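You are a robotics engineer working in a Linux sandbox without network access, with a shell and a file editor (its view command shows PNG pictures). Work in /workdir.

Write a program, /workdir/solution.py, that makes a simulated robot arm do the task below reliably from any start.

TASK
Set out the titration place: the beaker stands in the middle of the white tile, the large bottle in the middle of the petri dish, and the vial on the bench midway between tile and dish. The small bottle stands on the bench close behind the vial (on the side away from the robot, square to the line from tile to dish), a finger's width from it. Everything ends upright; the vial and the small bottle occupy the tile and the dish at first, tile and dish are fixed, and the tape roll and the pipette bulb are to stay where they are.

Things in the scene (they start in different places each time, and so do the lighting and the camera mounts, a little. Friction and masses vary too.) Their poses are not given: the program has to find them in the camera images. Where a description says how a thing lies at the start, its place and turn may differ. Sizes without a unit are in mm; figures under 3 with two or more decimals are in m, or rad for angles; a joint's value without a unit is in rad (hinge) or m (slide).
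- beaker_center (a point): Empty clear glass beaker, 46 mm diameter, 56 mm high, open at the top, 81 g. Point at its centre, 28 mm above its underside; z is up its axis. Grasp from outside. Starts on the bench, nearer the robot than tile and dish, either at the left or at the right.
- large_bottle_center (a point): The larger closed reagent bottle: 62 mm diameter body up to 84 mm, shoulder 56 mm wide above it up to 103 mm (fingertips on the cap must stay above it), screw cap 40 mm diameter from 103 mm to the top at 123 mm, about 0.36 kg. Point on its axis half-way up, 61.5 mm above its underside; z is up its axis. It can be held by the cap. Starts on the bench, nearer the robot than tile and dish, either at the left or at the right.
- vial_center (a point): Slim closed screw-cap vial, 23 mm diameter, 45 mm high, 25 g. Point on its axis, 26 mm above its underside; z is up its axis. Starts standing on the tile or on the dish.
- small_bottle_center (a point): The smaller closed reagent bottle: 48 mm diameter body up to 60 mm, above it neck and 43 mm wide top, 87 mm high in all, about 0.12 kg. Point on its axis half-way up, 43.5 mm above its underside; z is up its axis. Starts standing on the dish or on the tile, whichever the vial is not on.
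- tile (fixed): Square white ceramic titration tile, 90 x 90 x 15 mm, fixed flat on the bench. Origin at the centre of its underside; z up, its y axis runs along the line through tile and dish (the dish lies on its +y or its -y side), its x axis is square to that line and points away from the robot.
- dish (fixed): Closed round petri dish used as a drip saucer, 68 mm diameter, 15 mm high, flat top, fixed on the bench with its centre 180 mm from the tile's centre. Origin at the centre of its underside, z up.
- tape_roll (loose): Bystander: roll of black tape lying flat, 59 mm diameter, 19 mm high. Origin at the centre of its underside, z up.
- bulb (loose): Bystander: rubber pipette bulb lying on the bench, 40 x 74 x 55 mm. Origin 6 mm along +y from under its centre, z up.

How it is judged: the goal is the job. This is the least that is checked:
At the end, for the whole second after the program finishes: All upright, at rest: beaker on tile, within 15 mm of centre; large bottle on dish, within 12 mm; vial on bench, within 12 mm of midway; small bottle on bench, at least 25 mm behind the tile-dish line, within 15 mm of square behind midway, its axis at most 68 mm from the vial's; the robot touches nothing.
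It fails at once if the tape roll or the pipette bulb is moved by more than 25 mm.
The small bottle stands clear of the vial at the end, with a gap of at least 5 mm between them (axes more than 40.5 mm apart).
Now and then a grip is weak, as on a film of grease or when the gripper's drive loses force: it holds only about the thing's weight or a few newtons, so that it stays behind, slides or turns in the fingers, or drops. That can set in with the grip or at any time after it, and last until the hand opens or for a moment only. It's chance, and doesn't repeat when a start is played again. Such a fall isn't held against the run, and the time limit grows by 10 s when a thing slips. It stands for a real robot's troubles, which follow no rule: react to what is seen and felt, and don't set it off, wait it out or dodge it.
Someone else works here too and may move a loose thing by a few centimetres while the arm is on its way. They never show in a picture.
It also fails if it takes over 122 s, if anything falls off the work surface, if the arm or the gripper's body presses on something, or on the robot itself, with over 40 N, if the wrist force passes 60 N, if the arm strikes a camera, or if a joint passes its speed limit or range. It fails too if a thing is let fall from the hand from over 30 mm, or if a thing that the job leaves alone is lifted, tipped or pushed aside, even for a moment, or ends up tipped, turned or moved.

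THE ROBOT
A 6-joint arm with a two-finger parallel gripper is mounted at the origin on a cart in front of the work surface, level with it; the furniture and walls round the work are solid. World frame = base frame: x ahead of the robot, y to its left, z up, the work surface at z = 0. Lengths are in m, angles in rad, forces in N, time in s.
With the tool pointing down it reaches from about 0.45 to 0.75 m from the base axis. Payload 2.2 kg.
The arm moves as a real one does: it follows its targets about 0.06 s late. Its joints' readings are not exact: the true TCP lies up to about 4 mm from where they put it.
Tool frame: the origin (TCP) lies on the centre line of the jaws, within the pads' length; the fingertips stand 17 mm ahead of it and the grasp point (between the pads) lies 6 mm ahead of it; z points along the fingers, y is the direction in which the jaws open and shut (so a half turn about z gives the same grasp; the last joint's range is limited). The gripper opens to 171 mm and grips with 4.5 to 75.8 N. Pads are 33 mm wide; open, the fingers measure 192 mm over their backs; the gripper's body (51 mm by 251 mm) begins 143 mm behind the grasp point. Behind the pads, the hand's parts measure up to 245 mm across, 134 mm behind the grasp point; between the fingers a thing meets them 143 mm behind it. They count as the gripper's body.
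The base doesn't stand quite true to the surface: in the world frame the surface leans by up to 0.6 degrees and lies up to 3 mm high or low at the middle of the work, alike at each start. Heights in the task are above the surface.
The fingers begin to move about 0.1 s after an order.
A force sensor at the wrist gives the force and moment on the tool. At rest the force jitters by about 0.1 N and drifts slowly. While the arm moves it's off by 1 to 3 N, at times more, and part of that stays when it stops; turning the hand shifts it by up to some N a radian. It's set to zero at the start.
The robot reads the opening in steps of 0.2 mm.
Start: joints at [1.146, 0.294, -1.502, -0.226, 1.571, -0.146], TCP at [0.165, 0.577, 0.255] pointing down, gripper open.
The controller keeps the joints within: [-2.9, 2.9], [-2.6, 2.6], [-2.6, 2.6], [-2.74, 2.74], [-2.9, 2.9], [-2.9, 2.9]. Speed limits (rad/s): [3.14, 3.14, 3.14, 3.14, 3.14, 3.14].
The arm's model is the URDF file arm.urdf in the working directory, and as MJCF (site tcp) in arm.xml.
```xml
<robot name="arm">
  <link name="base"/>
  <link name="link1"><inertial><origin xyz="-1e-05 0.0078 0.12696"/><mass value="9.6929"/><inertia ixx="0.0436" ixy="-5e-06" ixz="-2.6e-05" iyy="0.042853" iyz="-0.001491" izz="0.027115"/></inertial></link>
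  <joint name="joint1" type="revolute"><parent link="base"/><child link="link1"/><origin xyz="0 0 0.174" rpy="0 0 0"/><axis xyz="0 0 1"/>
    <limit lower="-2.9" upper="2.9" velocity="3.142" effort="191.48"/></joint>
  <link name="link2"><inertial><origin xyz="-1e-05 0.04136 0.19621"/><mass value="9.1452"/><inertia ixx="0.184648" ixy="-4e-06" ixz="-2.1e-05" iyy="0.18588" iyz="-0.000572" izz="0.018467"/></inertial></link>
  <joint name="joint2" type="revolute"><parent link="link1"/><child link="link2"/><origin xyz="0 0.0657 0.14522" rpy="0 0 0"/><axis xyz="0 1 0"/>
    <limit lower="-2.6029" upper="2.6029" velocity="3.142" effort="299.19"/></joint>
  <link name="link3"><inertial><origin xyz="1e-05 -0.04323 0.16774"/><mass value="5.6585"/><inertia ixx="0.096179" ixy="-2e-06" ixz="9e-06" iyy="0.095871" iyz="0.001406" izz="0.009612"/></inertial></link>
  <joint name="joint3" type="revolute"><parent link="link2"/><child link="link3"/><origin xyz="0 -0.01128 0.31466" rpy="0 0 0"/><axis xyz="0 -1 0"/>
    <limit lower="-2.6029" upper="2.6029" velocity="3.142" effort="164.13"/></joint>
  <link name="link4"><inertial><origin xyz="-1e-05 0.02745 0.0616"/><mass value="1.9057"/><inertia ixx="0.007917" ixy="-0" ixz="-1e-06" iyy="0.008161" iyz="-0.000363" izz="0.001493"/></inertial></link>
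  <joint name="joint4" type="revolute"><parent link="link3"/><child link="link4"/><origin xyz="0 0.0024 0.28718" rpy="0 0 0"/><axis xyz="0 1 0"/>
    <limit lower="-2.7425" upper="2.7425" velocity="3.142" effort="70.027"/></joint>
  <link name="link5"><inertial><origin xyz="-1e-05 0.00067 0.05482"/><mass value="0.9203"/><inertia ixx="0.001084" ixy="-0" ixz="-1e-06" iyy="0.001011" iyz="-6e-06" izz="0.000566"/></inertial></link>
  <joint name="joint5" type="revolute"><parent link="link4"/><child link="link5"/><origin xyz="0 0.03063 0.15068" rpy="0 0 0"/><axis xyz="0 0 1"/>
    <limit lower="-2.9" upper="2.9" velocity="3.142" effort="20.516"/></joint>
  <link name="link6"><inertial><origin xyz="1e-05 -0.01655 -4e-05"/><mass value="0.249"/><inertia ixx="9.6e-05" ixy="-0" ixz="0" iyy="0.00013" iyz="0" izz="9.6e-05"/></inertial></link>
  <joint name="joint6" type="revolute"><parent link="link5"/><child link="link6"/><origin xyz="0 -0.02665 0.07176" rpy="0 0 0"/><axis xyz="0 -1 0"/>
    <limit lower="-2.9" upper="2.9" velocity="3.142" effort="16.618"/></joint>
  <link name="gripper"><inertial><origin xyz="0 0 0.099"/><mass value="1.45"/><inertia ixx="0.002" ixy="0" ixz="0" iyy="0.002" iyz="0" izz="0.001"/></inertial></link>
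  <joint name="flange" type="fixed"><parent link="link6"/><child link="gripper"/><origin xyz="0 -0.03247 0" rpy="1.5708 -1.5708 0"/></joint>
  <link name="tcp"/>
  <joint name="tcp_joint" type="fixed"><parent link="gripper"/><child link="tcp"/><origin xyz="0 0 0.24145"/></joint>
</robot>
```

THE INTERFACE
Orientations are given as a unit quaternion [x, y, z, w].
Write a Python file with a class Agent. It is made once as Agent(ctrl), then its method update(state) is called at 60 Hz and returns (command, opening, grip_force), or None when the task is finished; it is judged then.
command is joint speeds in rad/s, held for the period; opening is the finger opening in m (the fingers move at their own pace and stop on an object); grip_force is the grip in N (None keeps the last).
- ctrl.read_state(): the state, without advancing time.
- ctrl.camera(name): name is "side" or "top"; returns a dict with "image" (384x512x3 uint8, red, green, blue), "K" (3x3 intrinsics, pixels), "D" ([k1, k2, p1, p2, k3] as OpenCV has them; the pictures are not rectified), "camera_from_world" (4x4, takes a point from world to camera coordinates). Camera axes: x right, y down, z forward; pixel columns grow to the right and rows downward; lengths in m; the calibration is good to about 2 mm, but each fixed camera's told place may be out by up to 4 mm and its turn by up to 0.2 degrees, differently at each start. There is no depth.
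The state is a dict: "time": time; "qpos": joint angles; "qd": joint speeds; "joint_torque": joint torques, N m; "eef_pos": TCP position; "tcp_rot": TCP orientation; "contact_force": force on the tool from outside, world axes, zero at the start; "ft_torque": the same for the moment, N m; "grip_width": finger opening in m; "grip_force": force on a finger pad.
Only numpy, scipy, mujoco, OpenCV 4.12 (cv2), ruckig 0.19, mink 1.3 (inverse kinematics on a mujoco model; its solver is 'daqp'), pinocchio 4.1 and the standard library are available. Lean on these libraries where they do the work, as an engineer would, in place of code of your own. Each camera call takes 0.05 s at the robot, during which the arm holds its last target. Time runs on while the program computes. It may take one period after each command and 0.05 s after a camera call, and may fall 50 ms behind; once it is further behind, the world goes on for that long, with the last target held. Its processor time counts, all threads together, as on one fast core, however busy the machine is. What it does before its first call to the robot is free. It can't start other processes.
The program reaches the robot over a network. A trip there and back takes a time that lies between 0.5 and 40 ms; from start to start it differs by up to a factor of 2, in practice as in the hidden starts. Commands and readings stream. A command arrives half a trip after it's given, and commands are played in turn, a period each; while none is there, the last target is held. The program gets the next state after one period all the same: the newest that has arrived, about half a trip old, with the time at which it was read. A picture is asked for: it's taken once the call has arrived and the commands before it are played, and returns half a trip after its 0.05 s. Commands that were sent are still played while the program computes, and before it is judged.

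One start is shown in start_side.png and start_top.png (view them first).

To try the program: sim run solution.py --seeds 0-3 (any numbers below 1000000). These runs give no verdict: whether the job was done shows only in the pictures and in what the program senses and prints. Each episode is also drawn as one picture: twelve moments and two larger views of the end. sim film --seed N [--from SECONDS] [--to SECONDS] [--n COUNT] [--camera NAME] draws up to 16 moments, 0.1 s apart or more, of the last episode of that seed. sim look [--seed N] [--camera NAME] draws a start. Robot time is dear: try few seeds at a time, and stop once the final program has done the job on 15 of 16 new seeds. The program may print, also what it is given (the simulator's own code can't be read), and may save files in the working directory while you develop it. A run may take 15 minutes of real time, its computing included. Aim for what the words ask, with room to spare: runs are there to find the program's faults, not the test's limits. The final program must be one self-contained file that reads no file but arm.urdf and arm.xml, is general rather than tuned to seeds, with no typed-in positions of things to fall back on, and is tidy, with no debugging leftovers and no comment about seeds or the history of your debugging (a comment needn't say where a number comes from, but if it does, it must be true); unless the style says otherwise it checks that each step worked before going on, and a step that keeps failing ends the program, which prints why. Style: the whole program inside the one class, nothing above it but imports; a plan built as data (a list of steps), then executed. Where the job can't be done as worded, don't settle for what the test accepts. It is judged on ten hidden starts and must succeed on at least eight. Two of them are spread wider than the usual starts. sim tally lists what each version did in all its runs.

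View /workdir/start_side.png

View /workdir/start_top.png

```bash
cd /workdir; ls -la; cat arm.xml; sim --help; nproc; python -V
```

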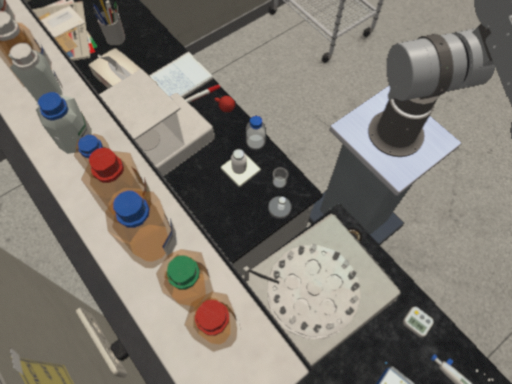

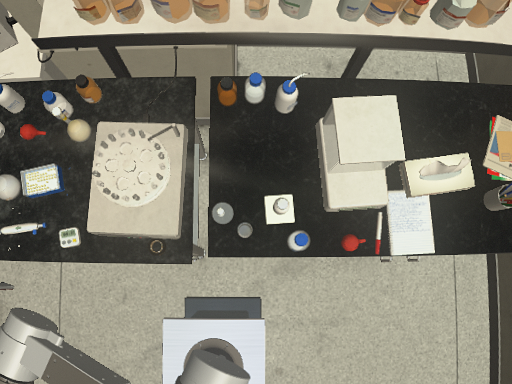

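```text
total 612
drwxr-xr-x  3 agent agent   4096 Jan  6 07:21 .
drwxr-xr-x 23 root  root    4096 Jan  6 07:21 ..
-rw-r--r--  1 agent agent   3069 Jan  1  1970 arm.urdf
-rw-r--r--  1 agent agent   2104 Jan  1  1970 arm.xml
drwxr-xr-x  2 agent agent   4096 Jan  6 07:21 pics
-rw-r--r--  1 agent agent 291480 Jan  1  1970 start_side.png
-rw-r--r--  1 agent agent 311130 Jan  1  1970 start_top.png
<mujoco model="arm">
  <compiler angle="radian" eulerseq="XYZ"/>
  <worldbody>
    <body name="link1" pos="0 0 0.174" euler="0 0 0">
      <joint name="joint1" axis="0 0 1" range="-2.9 2.9" armature="3.21"/>
      <inertial pos="-1e-05 0.0078 0.12696" mass="9.6929" fullinertia="0.0436 0.042853 0.027115 -5e-06 -2.6e-05 -0.001491"/>
      <body name="link2" pos="0 0.0657 0.14522" euler="0 0 0">
        <joint name="joint2" axis="0 1 0" range="-2.6029 2.6029" armature="8.23"/>
        <inertial pos="-1e-05 0.04136 0.19621" mass="9.1452" fullinertia="0.184648 0.18588 0.018467 -4e-06 -2.1e-05 -0.000572"/>
        <body name="link3" pos="0 -0.01128 0.31466" euler="0 0 0">
          <joint name="joint3" axis="0 -1 0" range="-2.6029 2.6029" armature="2.84"/>
          <inertial pos="1e-05 -0.04323 0.16774" mass="5.6585" fullinertia="0.096179 0.095871 0.009612 -2e-06 9e-06 0.001406"/>
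          <body name="link4" pos="0 0.0024 0.28718" euler="0 0 0">
            <joint name="joint4" axis="0 1 0" range="-2.7425 2.7425" armature="0.636"/>
            <inertial pos="-1e-05 0.02745 0.0616" mass="1.9057" fullinertia="0.007917 0.008161 0.001493 -0 -1e-06 -0.000363"/>
            <body name="link5" pos="0 0.03063 0.15068" euler="0 0 0">
              <joint name="joint5" axis="0 0 1" range="-2.9 2.9" armature="0.142"/>
              <inertial pos="-1e-05 0.00067 0.05482" mass="0.9203" fullinertia="0.001084 0.001011 0.000566 -0 -1e-06 -6e-06"/>
              <body name="link6" pos="0 -0.02665 0.07176" euler="0 0 0">
                <joint name="joint6" axis="0 -1 0" range="-2.9 2.9" armature="0.0983"/>
                <inertial pos="1e-05 -0.01655 -4e-05" mass="0.249" fullinertia="9.6e-05 0.00013 9.6e-05 -0 0 0"/>
                <body name="gripper" pos="0 -0.03247 0" euler="1.5708 -1.5708 0">
                  <inertial pos="0 0 0.099" mass="1.45" diaginertia="0.002 0.002 0.001"/>
                  <site name="tcp" pos="0 0 0.24145"/>
                </body>
              </body>
            </body>
          </body>
        </body>
      </body>
    </body>
  </worldbody>
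</mujoco>usage: sim [-h] {run,look,film,tally} ...

positional arguments:
  {run,look,film,tally}

options:
  -h, --help            show this help message and exit
4
Python 3.13.15
```

```bash
cd /workdir; sim run --help; sim look --help; sim film --help; sim tally; ls pics; python -c "import matplotlib, PIL" ; pip list 2>/dev/null
```

```bash
cd /workdir; python -c "
import cv2
a=cv2.imread('start_top.png')[170:270,195:375];b=cv2.imread('start_side.png')[85:235,180:330]
cv2.imwrite('/tmp/a.png',cv2.resize(a,None,fx=7,fy=7,interpolation=cv2.INTER_CUBIC));cv2.imwrite('/tmp/b.png',cv2.resize(b,None,fx=7,fy=7,interpolation=cv2.INTER_CUBIC))"
```

View /tmp/a.png

View /tmp/b.png

```text
usage: sim run [-h] [--seeds SEEDS] [--film] program

positional arguments:
  program

options:
  -h, --help     show this help message and exit
  --seeds SEEDS
  --film
usage: sim look [-h] [--seed SEED] [--camera CAMERA]

options:
  -h, --help       show this help message and exit
  --seed SEED
  --camera CAMERA
usage: sim film [-h] [--seed SEED] [--from START] [--to STOP] [--n N]
                [--camera CAMERA]

options:
  -h, --help       show this help message and exit
  --seed SEED
  --from START
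  --to STOP
  --n N
  --camera CAMERA
no runs yet
Traceback (most recent call last):
  File "<string>", line 1, in <module>
    import matplotlib, PIL
ModuleNotFoundError: No module named 'matplotlib'
```

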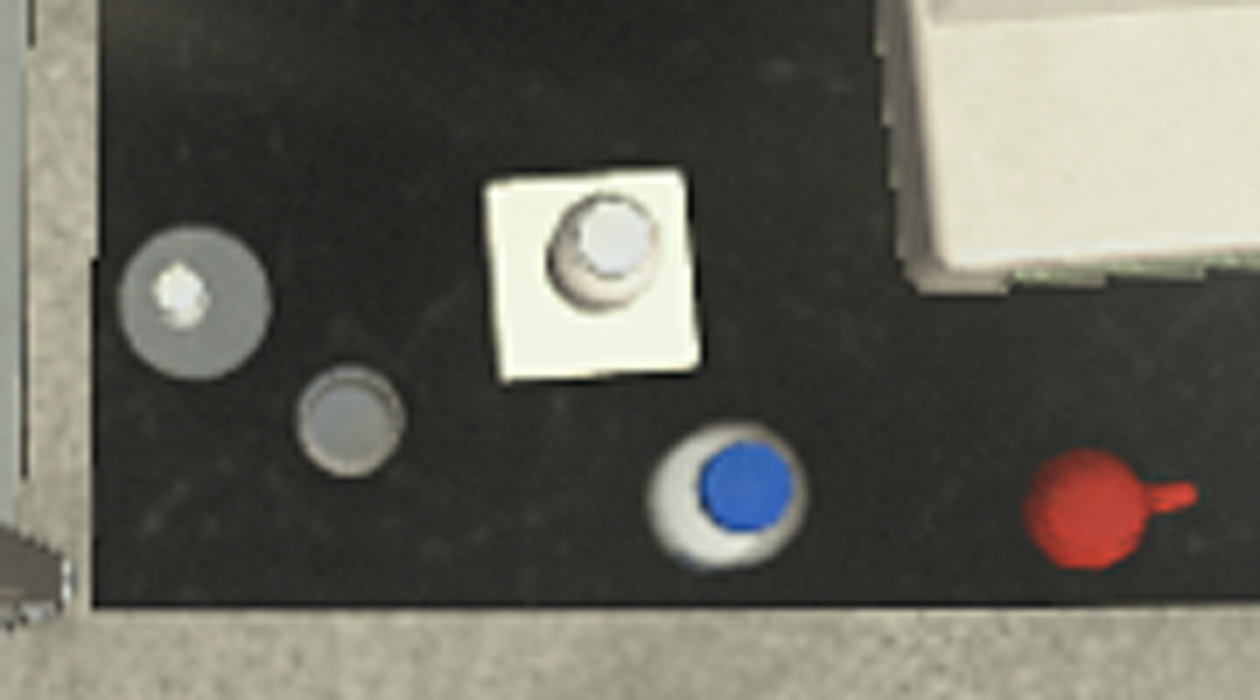

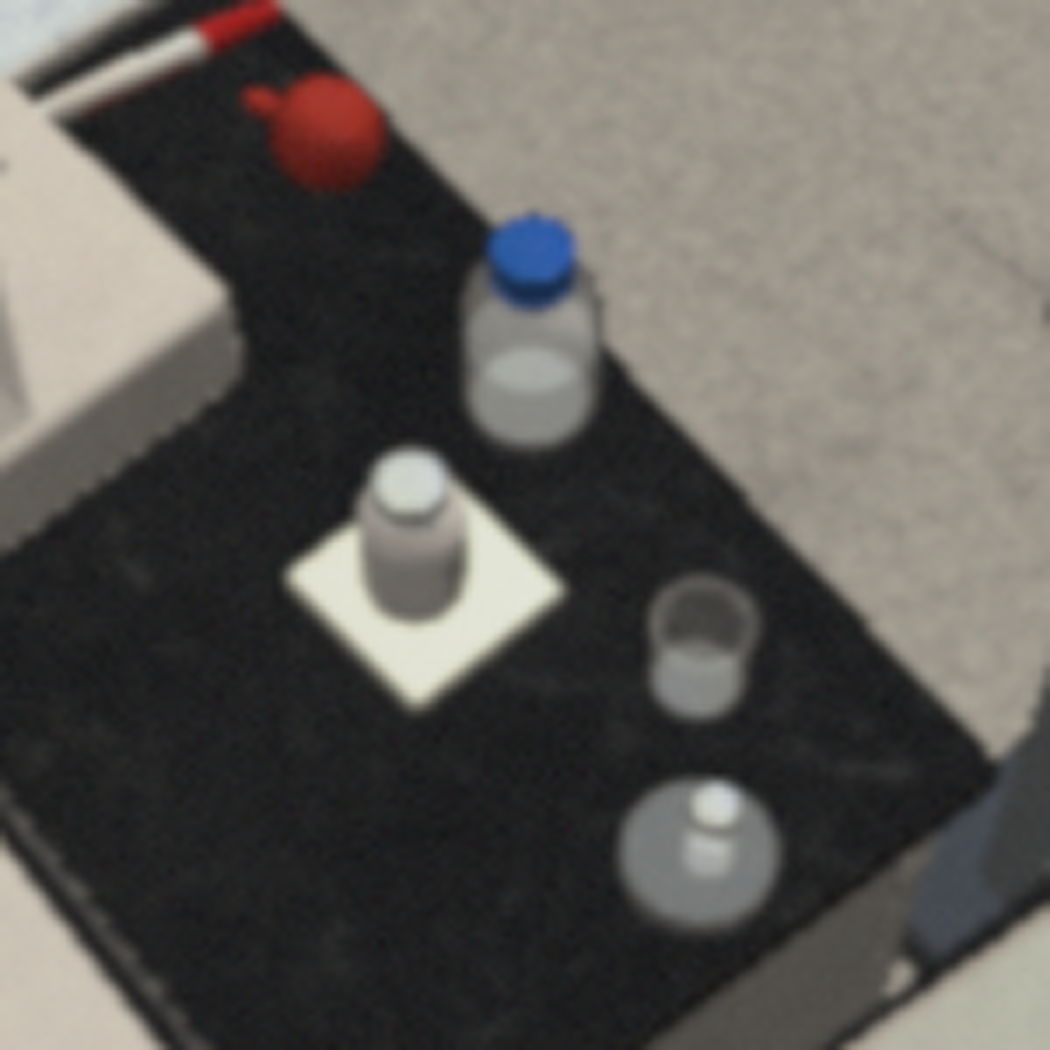

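```bash
cd /workdir; mkdir -p data; cat > grab.py <<'E'
import pickle, time, os
class Agent:
    def __init__(s, ctrl):
        d={n:[ctrl.camera(n) for _ in range(2)] for n in ("top","side")}
        st=ctrl.read_state(); print(st)
        for n in d: print(n,{k:v for k,v in d[n][0].items() if k!='image'})
        i=0
        while True:
            try: f=open(f'data/s{i}.pkl','xb'); break
            except FileExistsError: i+=1
        pickle.dump(d,f); f.close(); print('saved',i)
    def update(s,state): return None
E
time sim run grab.py --seeds 0-1; ls data pics; time sim look --seed 5
```

```text
seed 0: ran (1.56 s)
  peaks (forces smoothed over 0.04 s; joint_speed as a share of its limit): {'wrist_N': 0.11, 'joint_speed': 0.0}
  printed:
    {'time': 0.25, 'qpos': array([ 1.14561426,  0.2943317 , -1.50231395, -0.22024701,  1.57083872,
           -0.14631432]), 'qd': array([-9.55680082e-05,  4.22020653e-04, -5.69983671e-05, -1.05259789e-04,
            6.15614873e-04,  6.77897708e-04]), 'joint_torque': array([ 3.62444189e-01, -4.63770538e+01,  3.03710798e+01, -6.33940048e+00,
           -2.13174950e-02,  8.31551163e-03]), 'eef_pos': array([0.16448474, 0.57529706, 0.25422756]), 'tcp_rot': array([ 0.79851657,  0.60196631, -0.00246886,  0.00132348]), 'contact_force': array([-0.17402695, -0.13858429, -0.00923437]), 'ft_torque': array([ 0.00416901,  0.01179802, -0.00220805]), 'grip_force': 0.0, 'grip_width': 0.17144399999999999}
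    top {'K': array([[435.18949997,   0.        , 244.25035535],
           [  0.        , 435.18949997, 193.22812706],
           [  0.        ,   0.        ,   1.        ]]), 'D': array([-0.15342453,  0.        ,  0.        ,  0.        ,  0.        ]), 'camera_from_world': array([[ 0.00401076, -0.99997871,  0.00514688, -0.0650947 ],
           [-0.98565943, -0.00482151, -0.16867792,  0.53114512],
           [ 0.16869915, -0.00439655, -0.98565778,  1.28852213],
           [ 0.        ,  0.        ,  0.        ,  1.        ]])}
    side {'K': array([[442.87094516,   0.        , 255.78590945],
           [  0.        , 442.87094516, 190.60309843],
           [  0.        ,   0.        ,   1.        ]]), 'D': array([0.00838548, 0.        , 0.        , 0.        , 0.        ]), 'camera_from_world': array([[-0.76748409,  0.64096754, -0.01134843,  0.4500253 ],
           [ 0.57288004,  0.67779749, -0.46086768, -0.19766205],
           [-0.28770929, -0.3602099 , -0.8873963 ,  1.48926278],
           [ 0.        ,  0.        ,  0.        ,  1.        ]])}
    saved 0
seed 1: ran (1.58 s)
  peaks (forces smoothed over 0.04 s; joint_speed as a share of its limit): {'wrist_N': 0.11, 'joint_speed': 0.0}
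  printed:
    {'time': 0.275, 'qpos': array([ 1.14558137,  0.2943265 , -1.50231288, -0.22023869,  1.57084809,
           -0.14630707]), 'qd': array([-0.0004981 ,  0.00035117,  0.00087374, -0.00040405, -0.0013036 ,
            0.00019687]), 'joint_torque': array([ 3.52208349e-01, -4.63791619e+01,  3.03894926e+01, -6.31794552e+00,
            9.04611747e-04, -4.31150617e-03]), 'eef_pos': array([0.16450035, 0.57529119, 0.25422934]), 'tcp_rot': array([ 0.79852866,  0.60195027, -0.00247203,  0.00131983]), 'contact_force': array([-0.14825994, -0.0967646 , -0.24554583]), 'ft_torque': array([0.00284015, 0.01982285, 0.01332532]), 'grip_force': 0.0, 'grip_width': 0.17144399999999999}
    top {'K': array([[435.18949997,   0.        , 244.25035535],
           [  0.        , 435.18949997, 193.22812706],
           [  0.        ,   0.        ,   1.        ]]), 'D': array([-0.15342453,  0.        ,  0.        ,  0.        ,  0.        ]), 'camera_from_world': array([[-0.01925301, -0.99978286,  0.00797152, -0.07318122],
           [-0.9893547 ,  0.01790071, -0.14441897,  0.50261448],
           [ 0.14424491, -0.01066716, -0.98948452,  1.29759325],
           [ 0.        ,  0.        ,  0.        ,  1.        ]])}
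    side {'K': array([[442.87094516,   0.        , 255.78590945],
           [  0.        , 442.87094516, 190.60309843],
           [  0.        ,   0.        ,   1.        ]]), 'D': array([0.00838548, 0.        , 0.        , 0.        , 0.        ]), 'camera_from_world': array([[-0.76141155,  0.64817511, -0.01102206,  0.45156388],
           [ 0.57882472,  0.67209293, -0.46179329, -0.20256885],
           [-0.29191507, -0.35799459, -0.88691909,  1.51896402],
           [ 0.        ,  0.        ,  0.        ,  1.        ]])}
    saved 1
2 run
data:
s0.pkl
s1.pkl

pics:
picture: /workdir/pics/look_1.png

real	0m7.026s
user	0m0.037s
sys	0m0.008s

real	0m3.160s
user	0m0.039s
sys	0m0.004s
```

```bash
cd /workdir; sed -i 's/; print(st)//; /for n in d: print/d' grab.py; sim run grab.py --seeds 2-23 | grep saved | tr -d '\n'
cat > /tmp/m.py <<'E'
import pickle,cv2,numpy as np
def proj(c,P):
    T=c['camera_from_world'];return cv2.projectPoints(np.array(P,float),cv2.Rodrigues(T[:3,:3])[0],T[:3,3],c['K'],c['D'])[0][:,0]
T=[];S=[]
for i in range(24):
    d=pickle.load(open(f'data/s{i}.pkl','rb'))
    T.append(cv2.resize(d['top'][0]['image'][130:280,140:390,::-1],None,fx=2,fy=2,interpolation=cv2.INTER_CUBIC))
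    S.append(cv2.resize(d['side'][0]['image'][70:270,170:370,::-1],None,fx=2,fy=2,interpolation=cv2.INTER_CUBIC))
    if i<3:
      for n in d:
        M=np.linalg.inv(d[n][0]['camera_from_world']);print(n,M[:3,3])
g=lambda L,n:np.vstack([np.hstack(L[k:k+n]) for k in range(0,len(L),n)])
cv2.imwrite('/tmp/a.png',g(T,4));cv2.imwrite('/tmp/b.png',g(S[:20],5))
E
python /tmp/m.py
```

View /tmp/a.png

View /tmp/b.png

```text
    saved 4    saved 3    saved 5    saved 2    saved 6    saved 7    saved 8    saved 9    saved 10    saved 12    saved 11    saved 13    saved 14    saved 15    saved 16    saved 17    saved 18    saved 20    saved 19    saved 21    saved 22    saved 23top [ 0.30641669 -0.05686734  1.35996935]
side [0.88709864 0.38197043 1.23557731]
top [ 0.30868381 -0.06832085  1.35711887]
side [0.9044863  0.38723352 1.25863042]
top [ 0.2827481  -0.06882681  1.38517669]
side [0.917645   0.37801844 1.24250038]
```

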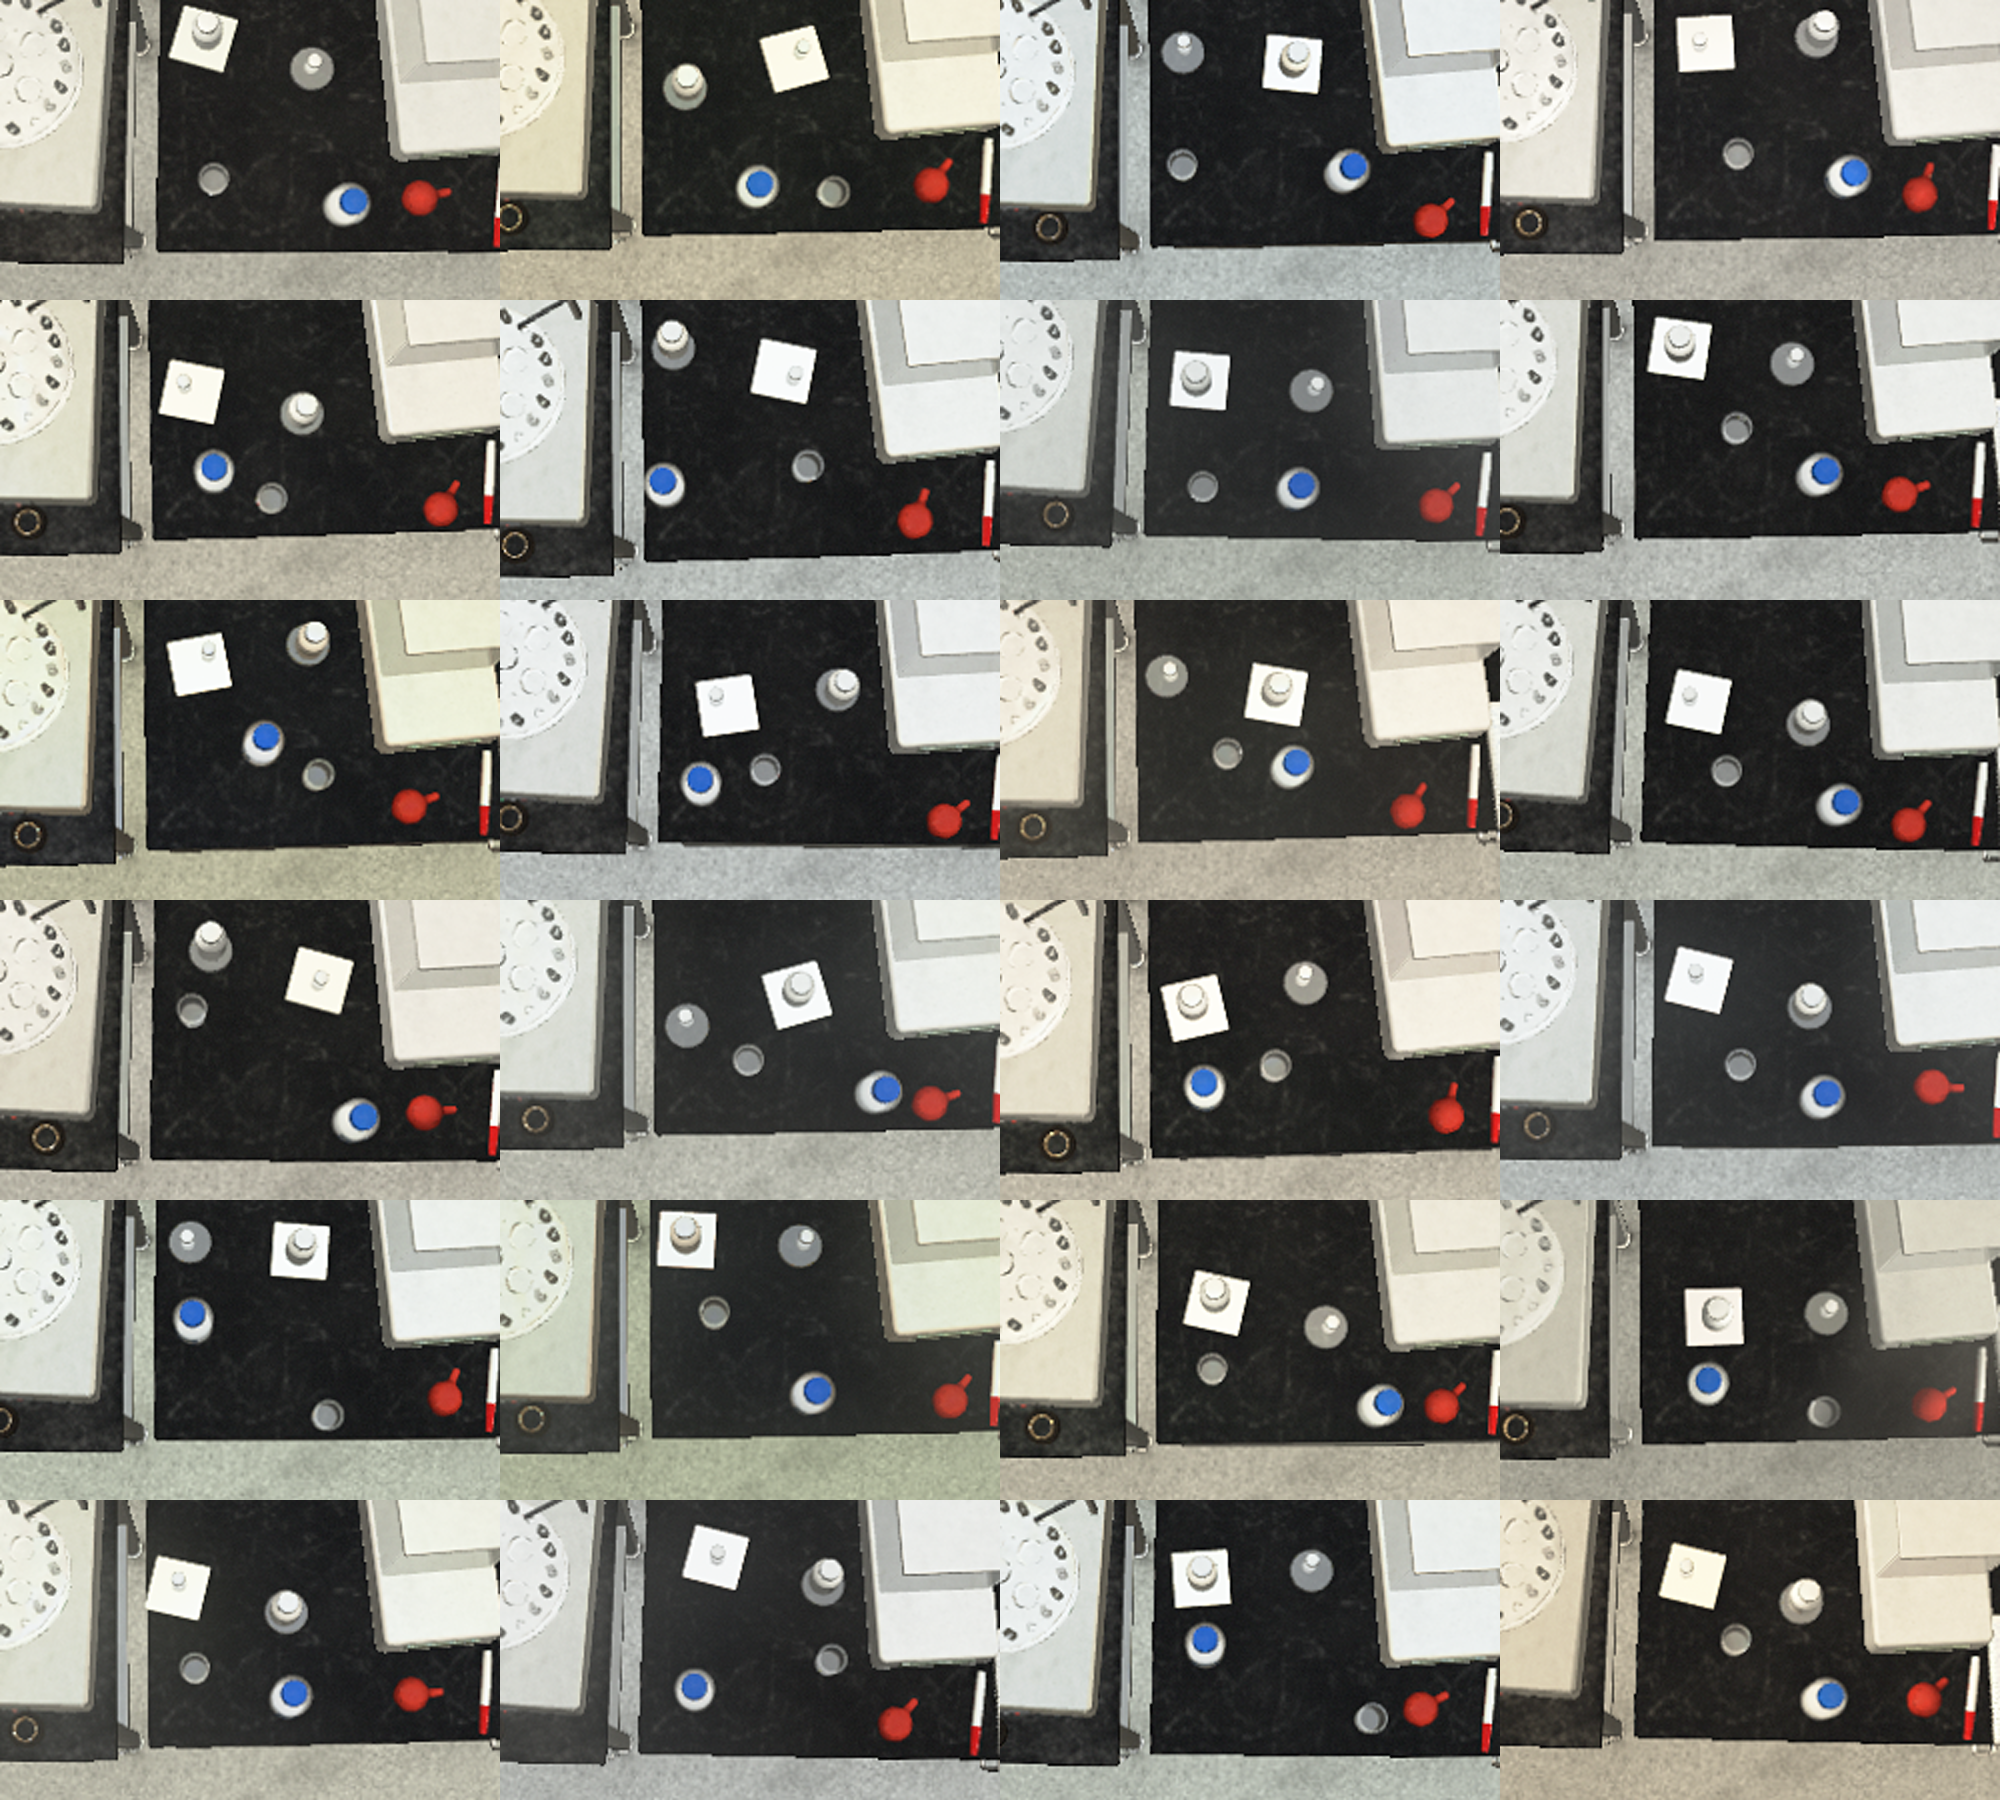

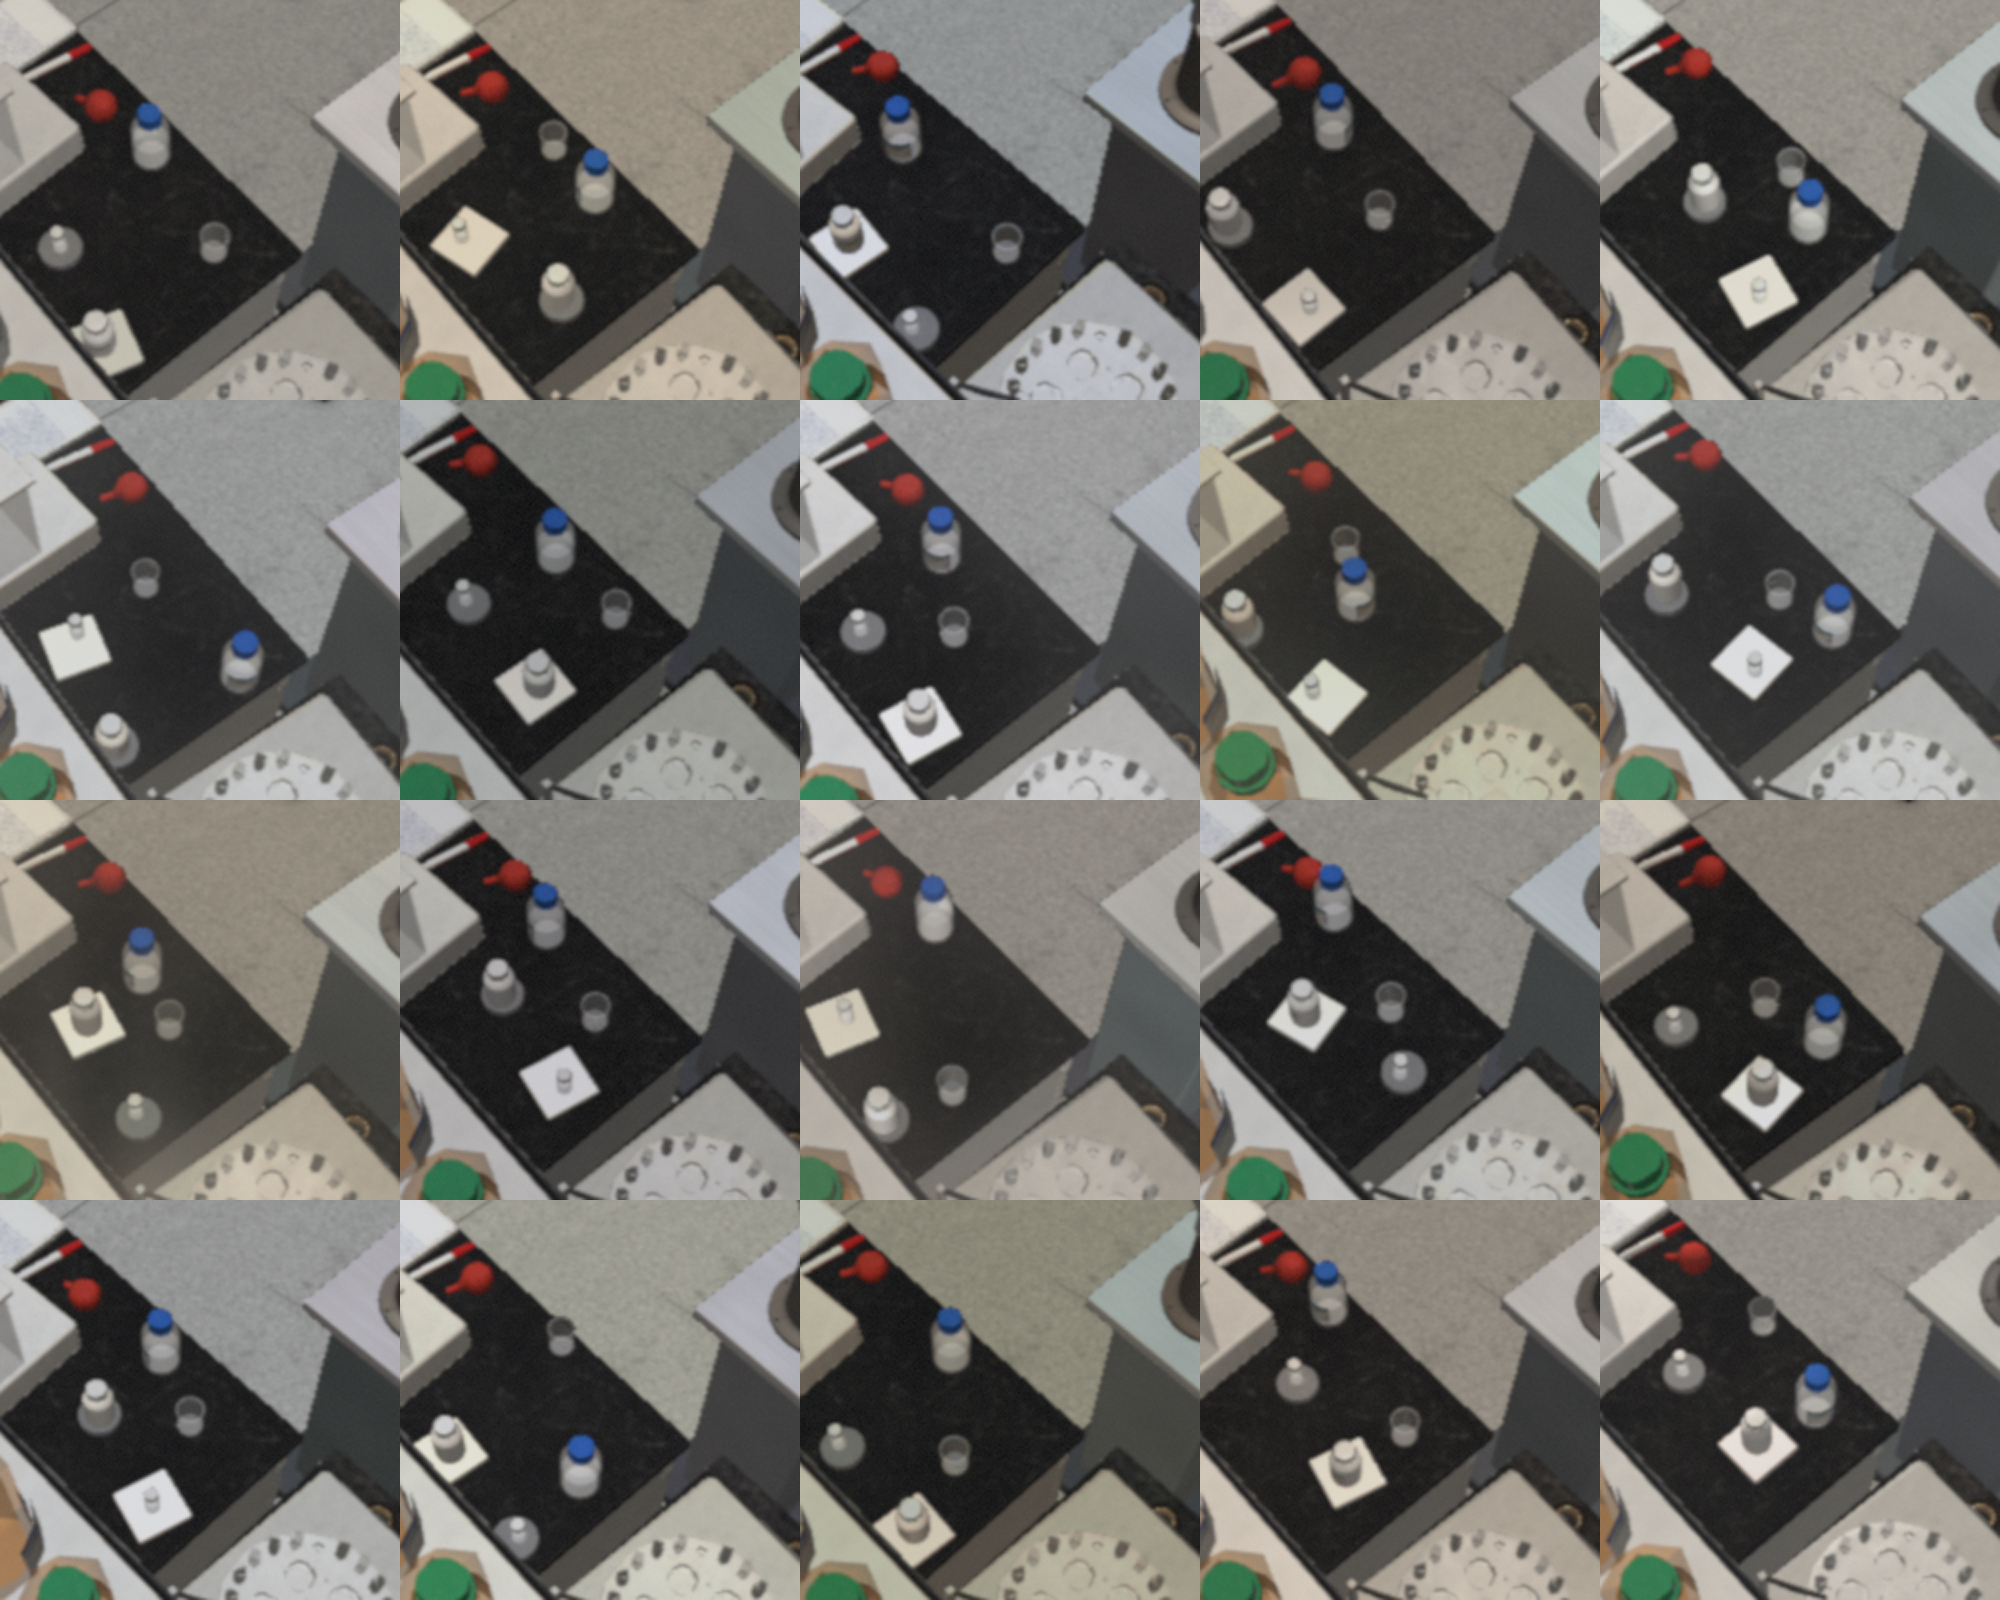

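```bash
cd /workdir; cat > /tmp/u.py <<'E'
import pickle,cv2,numpy as np
def proj(c,P):
    T=c['camera_from_world'];return cv2.projectPoints(np.array(P,float).reshape(-1,3),cv2.Rodrigues(T[:3,:3])[0],T[:3,3],c['K'],c['D'])[0][:,0]
def load(i): return pickle.load(open(f'/workdir/data/s{i}.pkl','rb'))
def ray(c,uv):
    M=np.linalg.inv(c['camera_from_world']);p=cv2.undistortPoints(np.array([[uv]],float),c['K'],c['D'])[0,0]
    return M[:3,3],M[:3,:3]@np.r_[p,1]
def back(c,uv,z):
    o,d=ray(c,uv);return o+d*(z-o[2])/d[2]
def tri(d,a,b):
    A=0;B=0
    for c,uv in((d['top'][0],a),(d['side'][0],b)):
        o,v=ray(c,uv);v/=np.linalg.norm(v);P=np.eye(3)-np.outer(v,v);A=A+P;B=B+P@o
    return np.linalg.solve(A,B)
def ortho(c,z,x0=.25,x1=1.1,y0=-.65,y1=.65,r=.001):
    X,Y=np.meshgrid(np.arange(x1,x0,-r),np.arange(y1,y0,-r),indexing='ij')
    uv=proj(c,np.dstack([X,Y,X*0+z])).reshape(*X.shape,2).astype('f')
    return cv2.remap(c['image'][...,::-1],uv[...,0],uv[...,1],cv2.INTER_CUBIC)
def grid(L,n):
    L=L+[L[0]*0]*(-len(L)%n)
    return np.vstack([np.hstack(L[k:k+n]) for k in range(0,len(L),n)])
E
cat > /tmp/m.py <<'E'
from u import *
d=load(0);L=[]
for n in('top','side'):
    o=ortho(d[n][0],0)
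    for x in np.arange(.3,1.1,.1): cv2.line(o,(0,int((1.1-x)*1000)),(1300,int((1.1-x)*1000)),(0,200,0));cv2.putText(o,'%.1f'%x,(0,int((1.1-x)*1000)),0,.6,(0,0,255),2)
    for y in np.arange(-.6,.61,.1): cv2.line(o,(int((.65-y)*1000),0),(int((.65-y)*1000),850),(0,200,0));cv2.putText(o,'%.1f'%y,(int((.65-y)*1000),20),0,.6,(0,0,255),2)
    L.append(o)
cv2.imwrite('/tmp/a.png',np.vstack(L))
cv2.imwrite('/tmp/b.png',np.vstack([cv2.resize(d[n][0]['image'][:300,:,::-1],None,fx=3,fy=3,interpolation=cv2.INTER_CUBIC) for n in('top','side')]))
E
python /tmp/m.py; sim look --camera foo
```

View /tmp/a.png

View /tmp/b.png

View /workdir/pics/look_1.png

```text
refused: cameras: side, top
```

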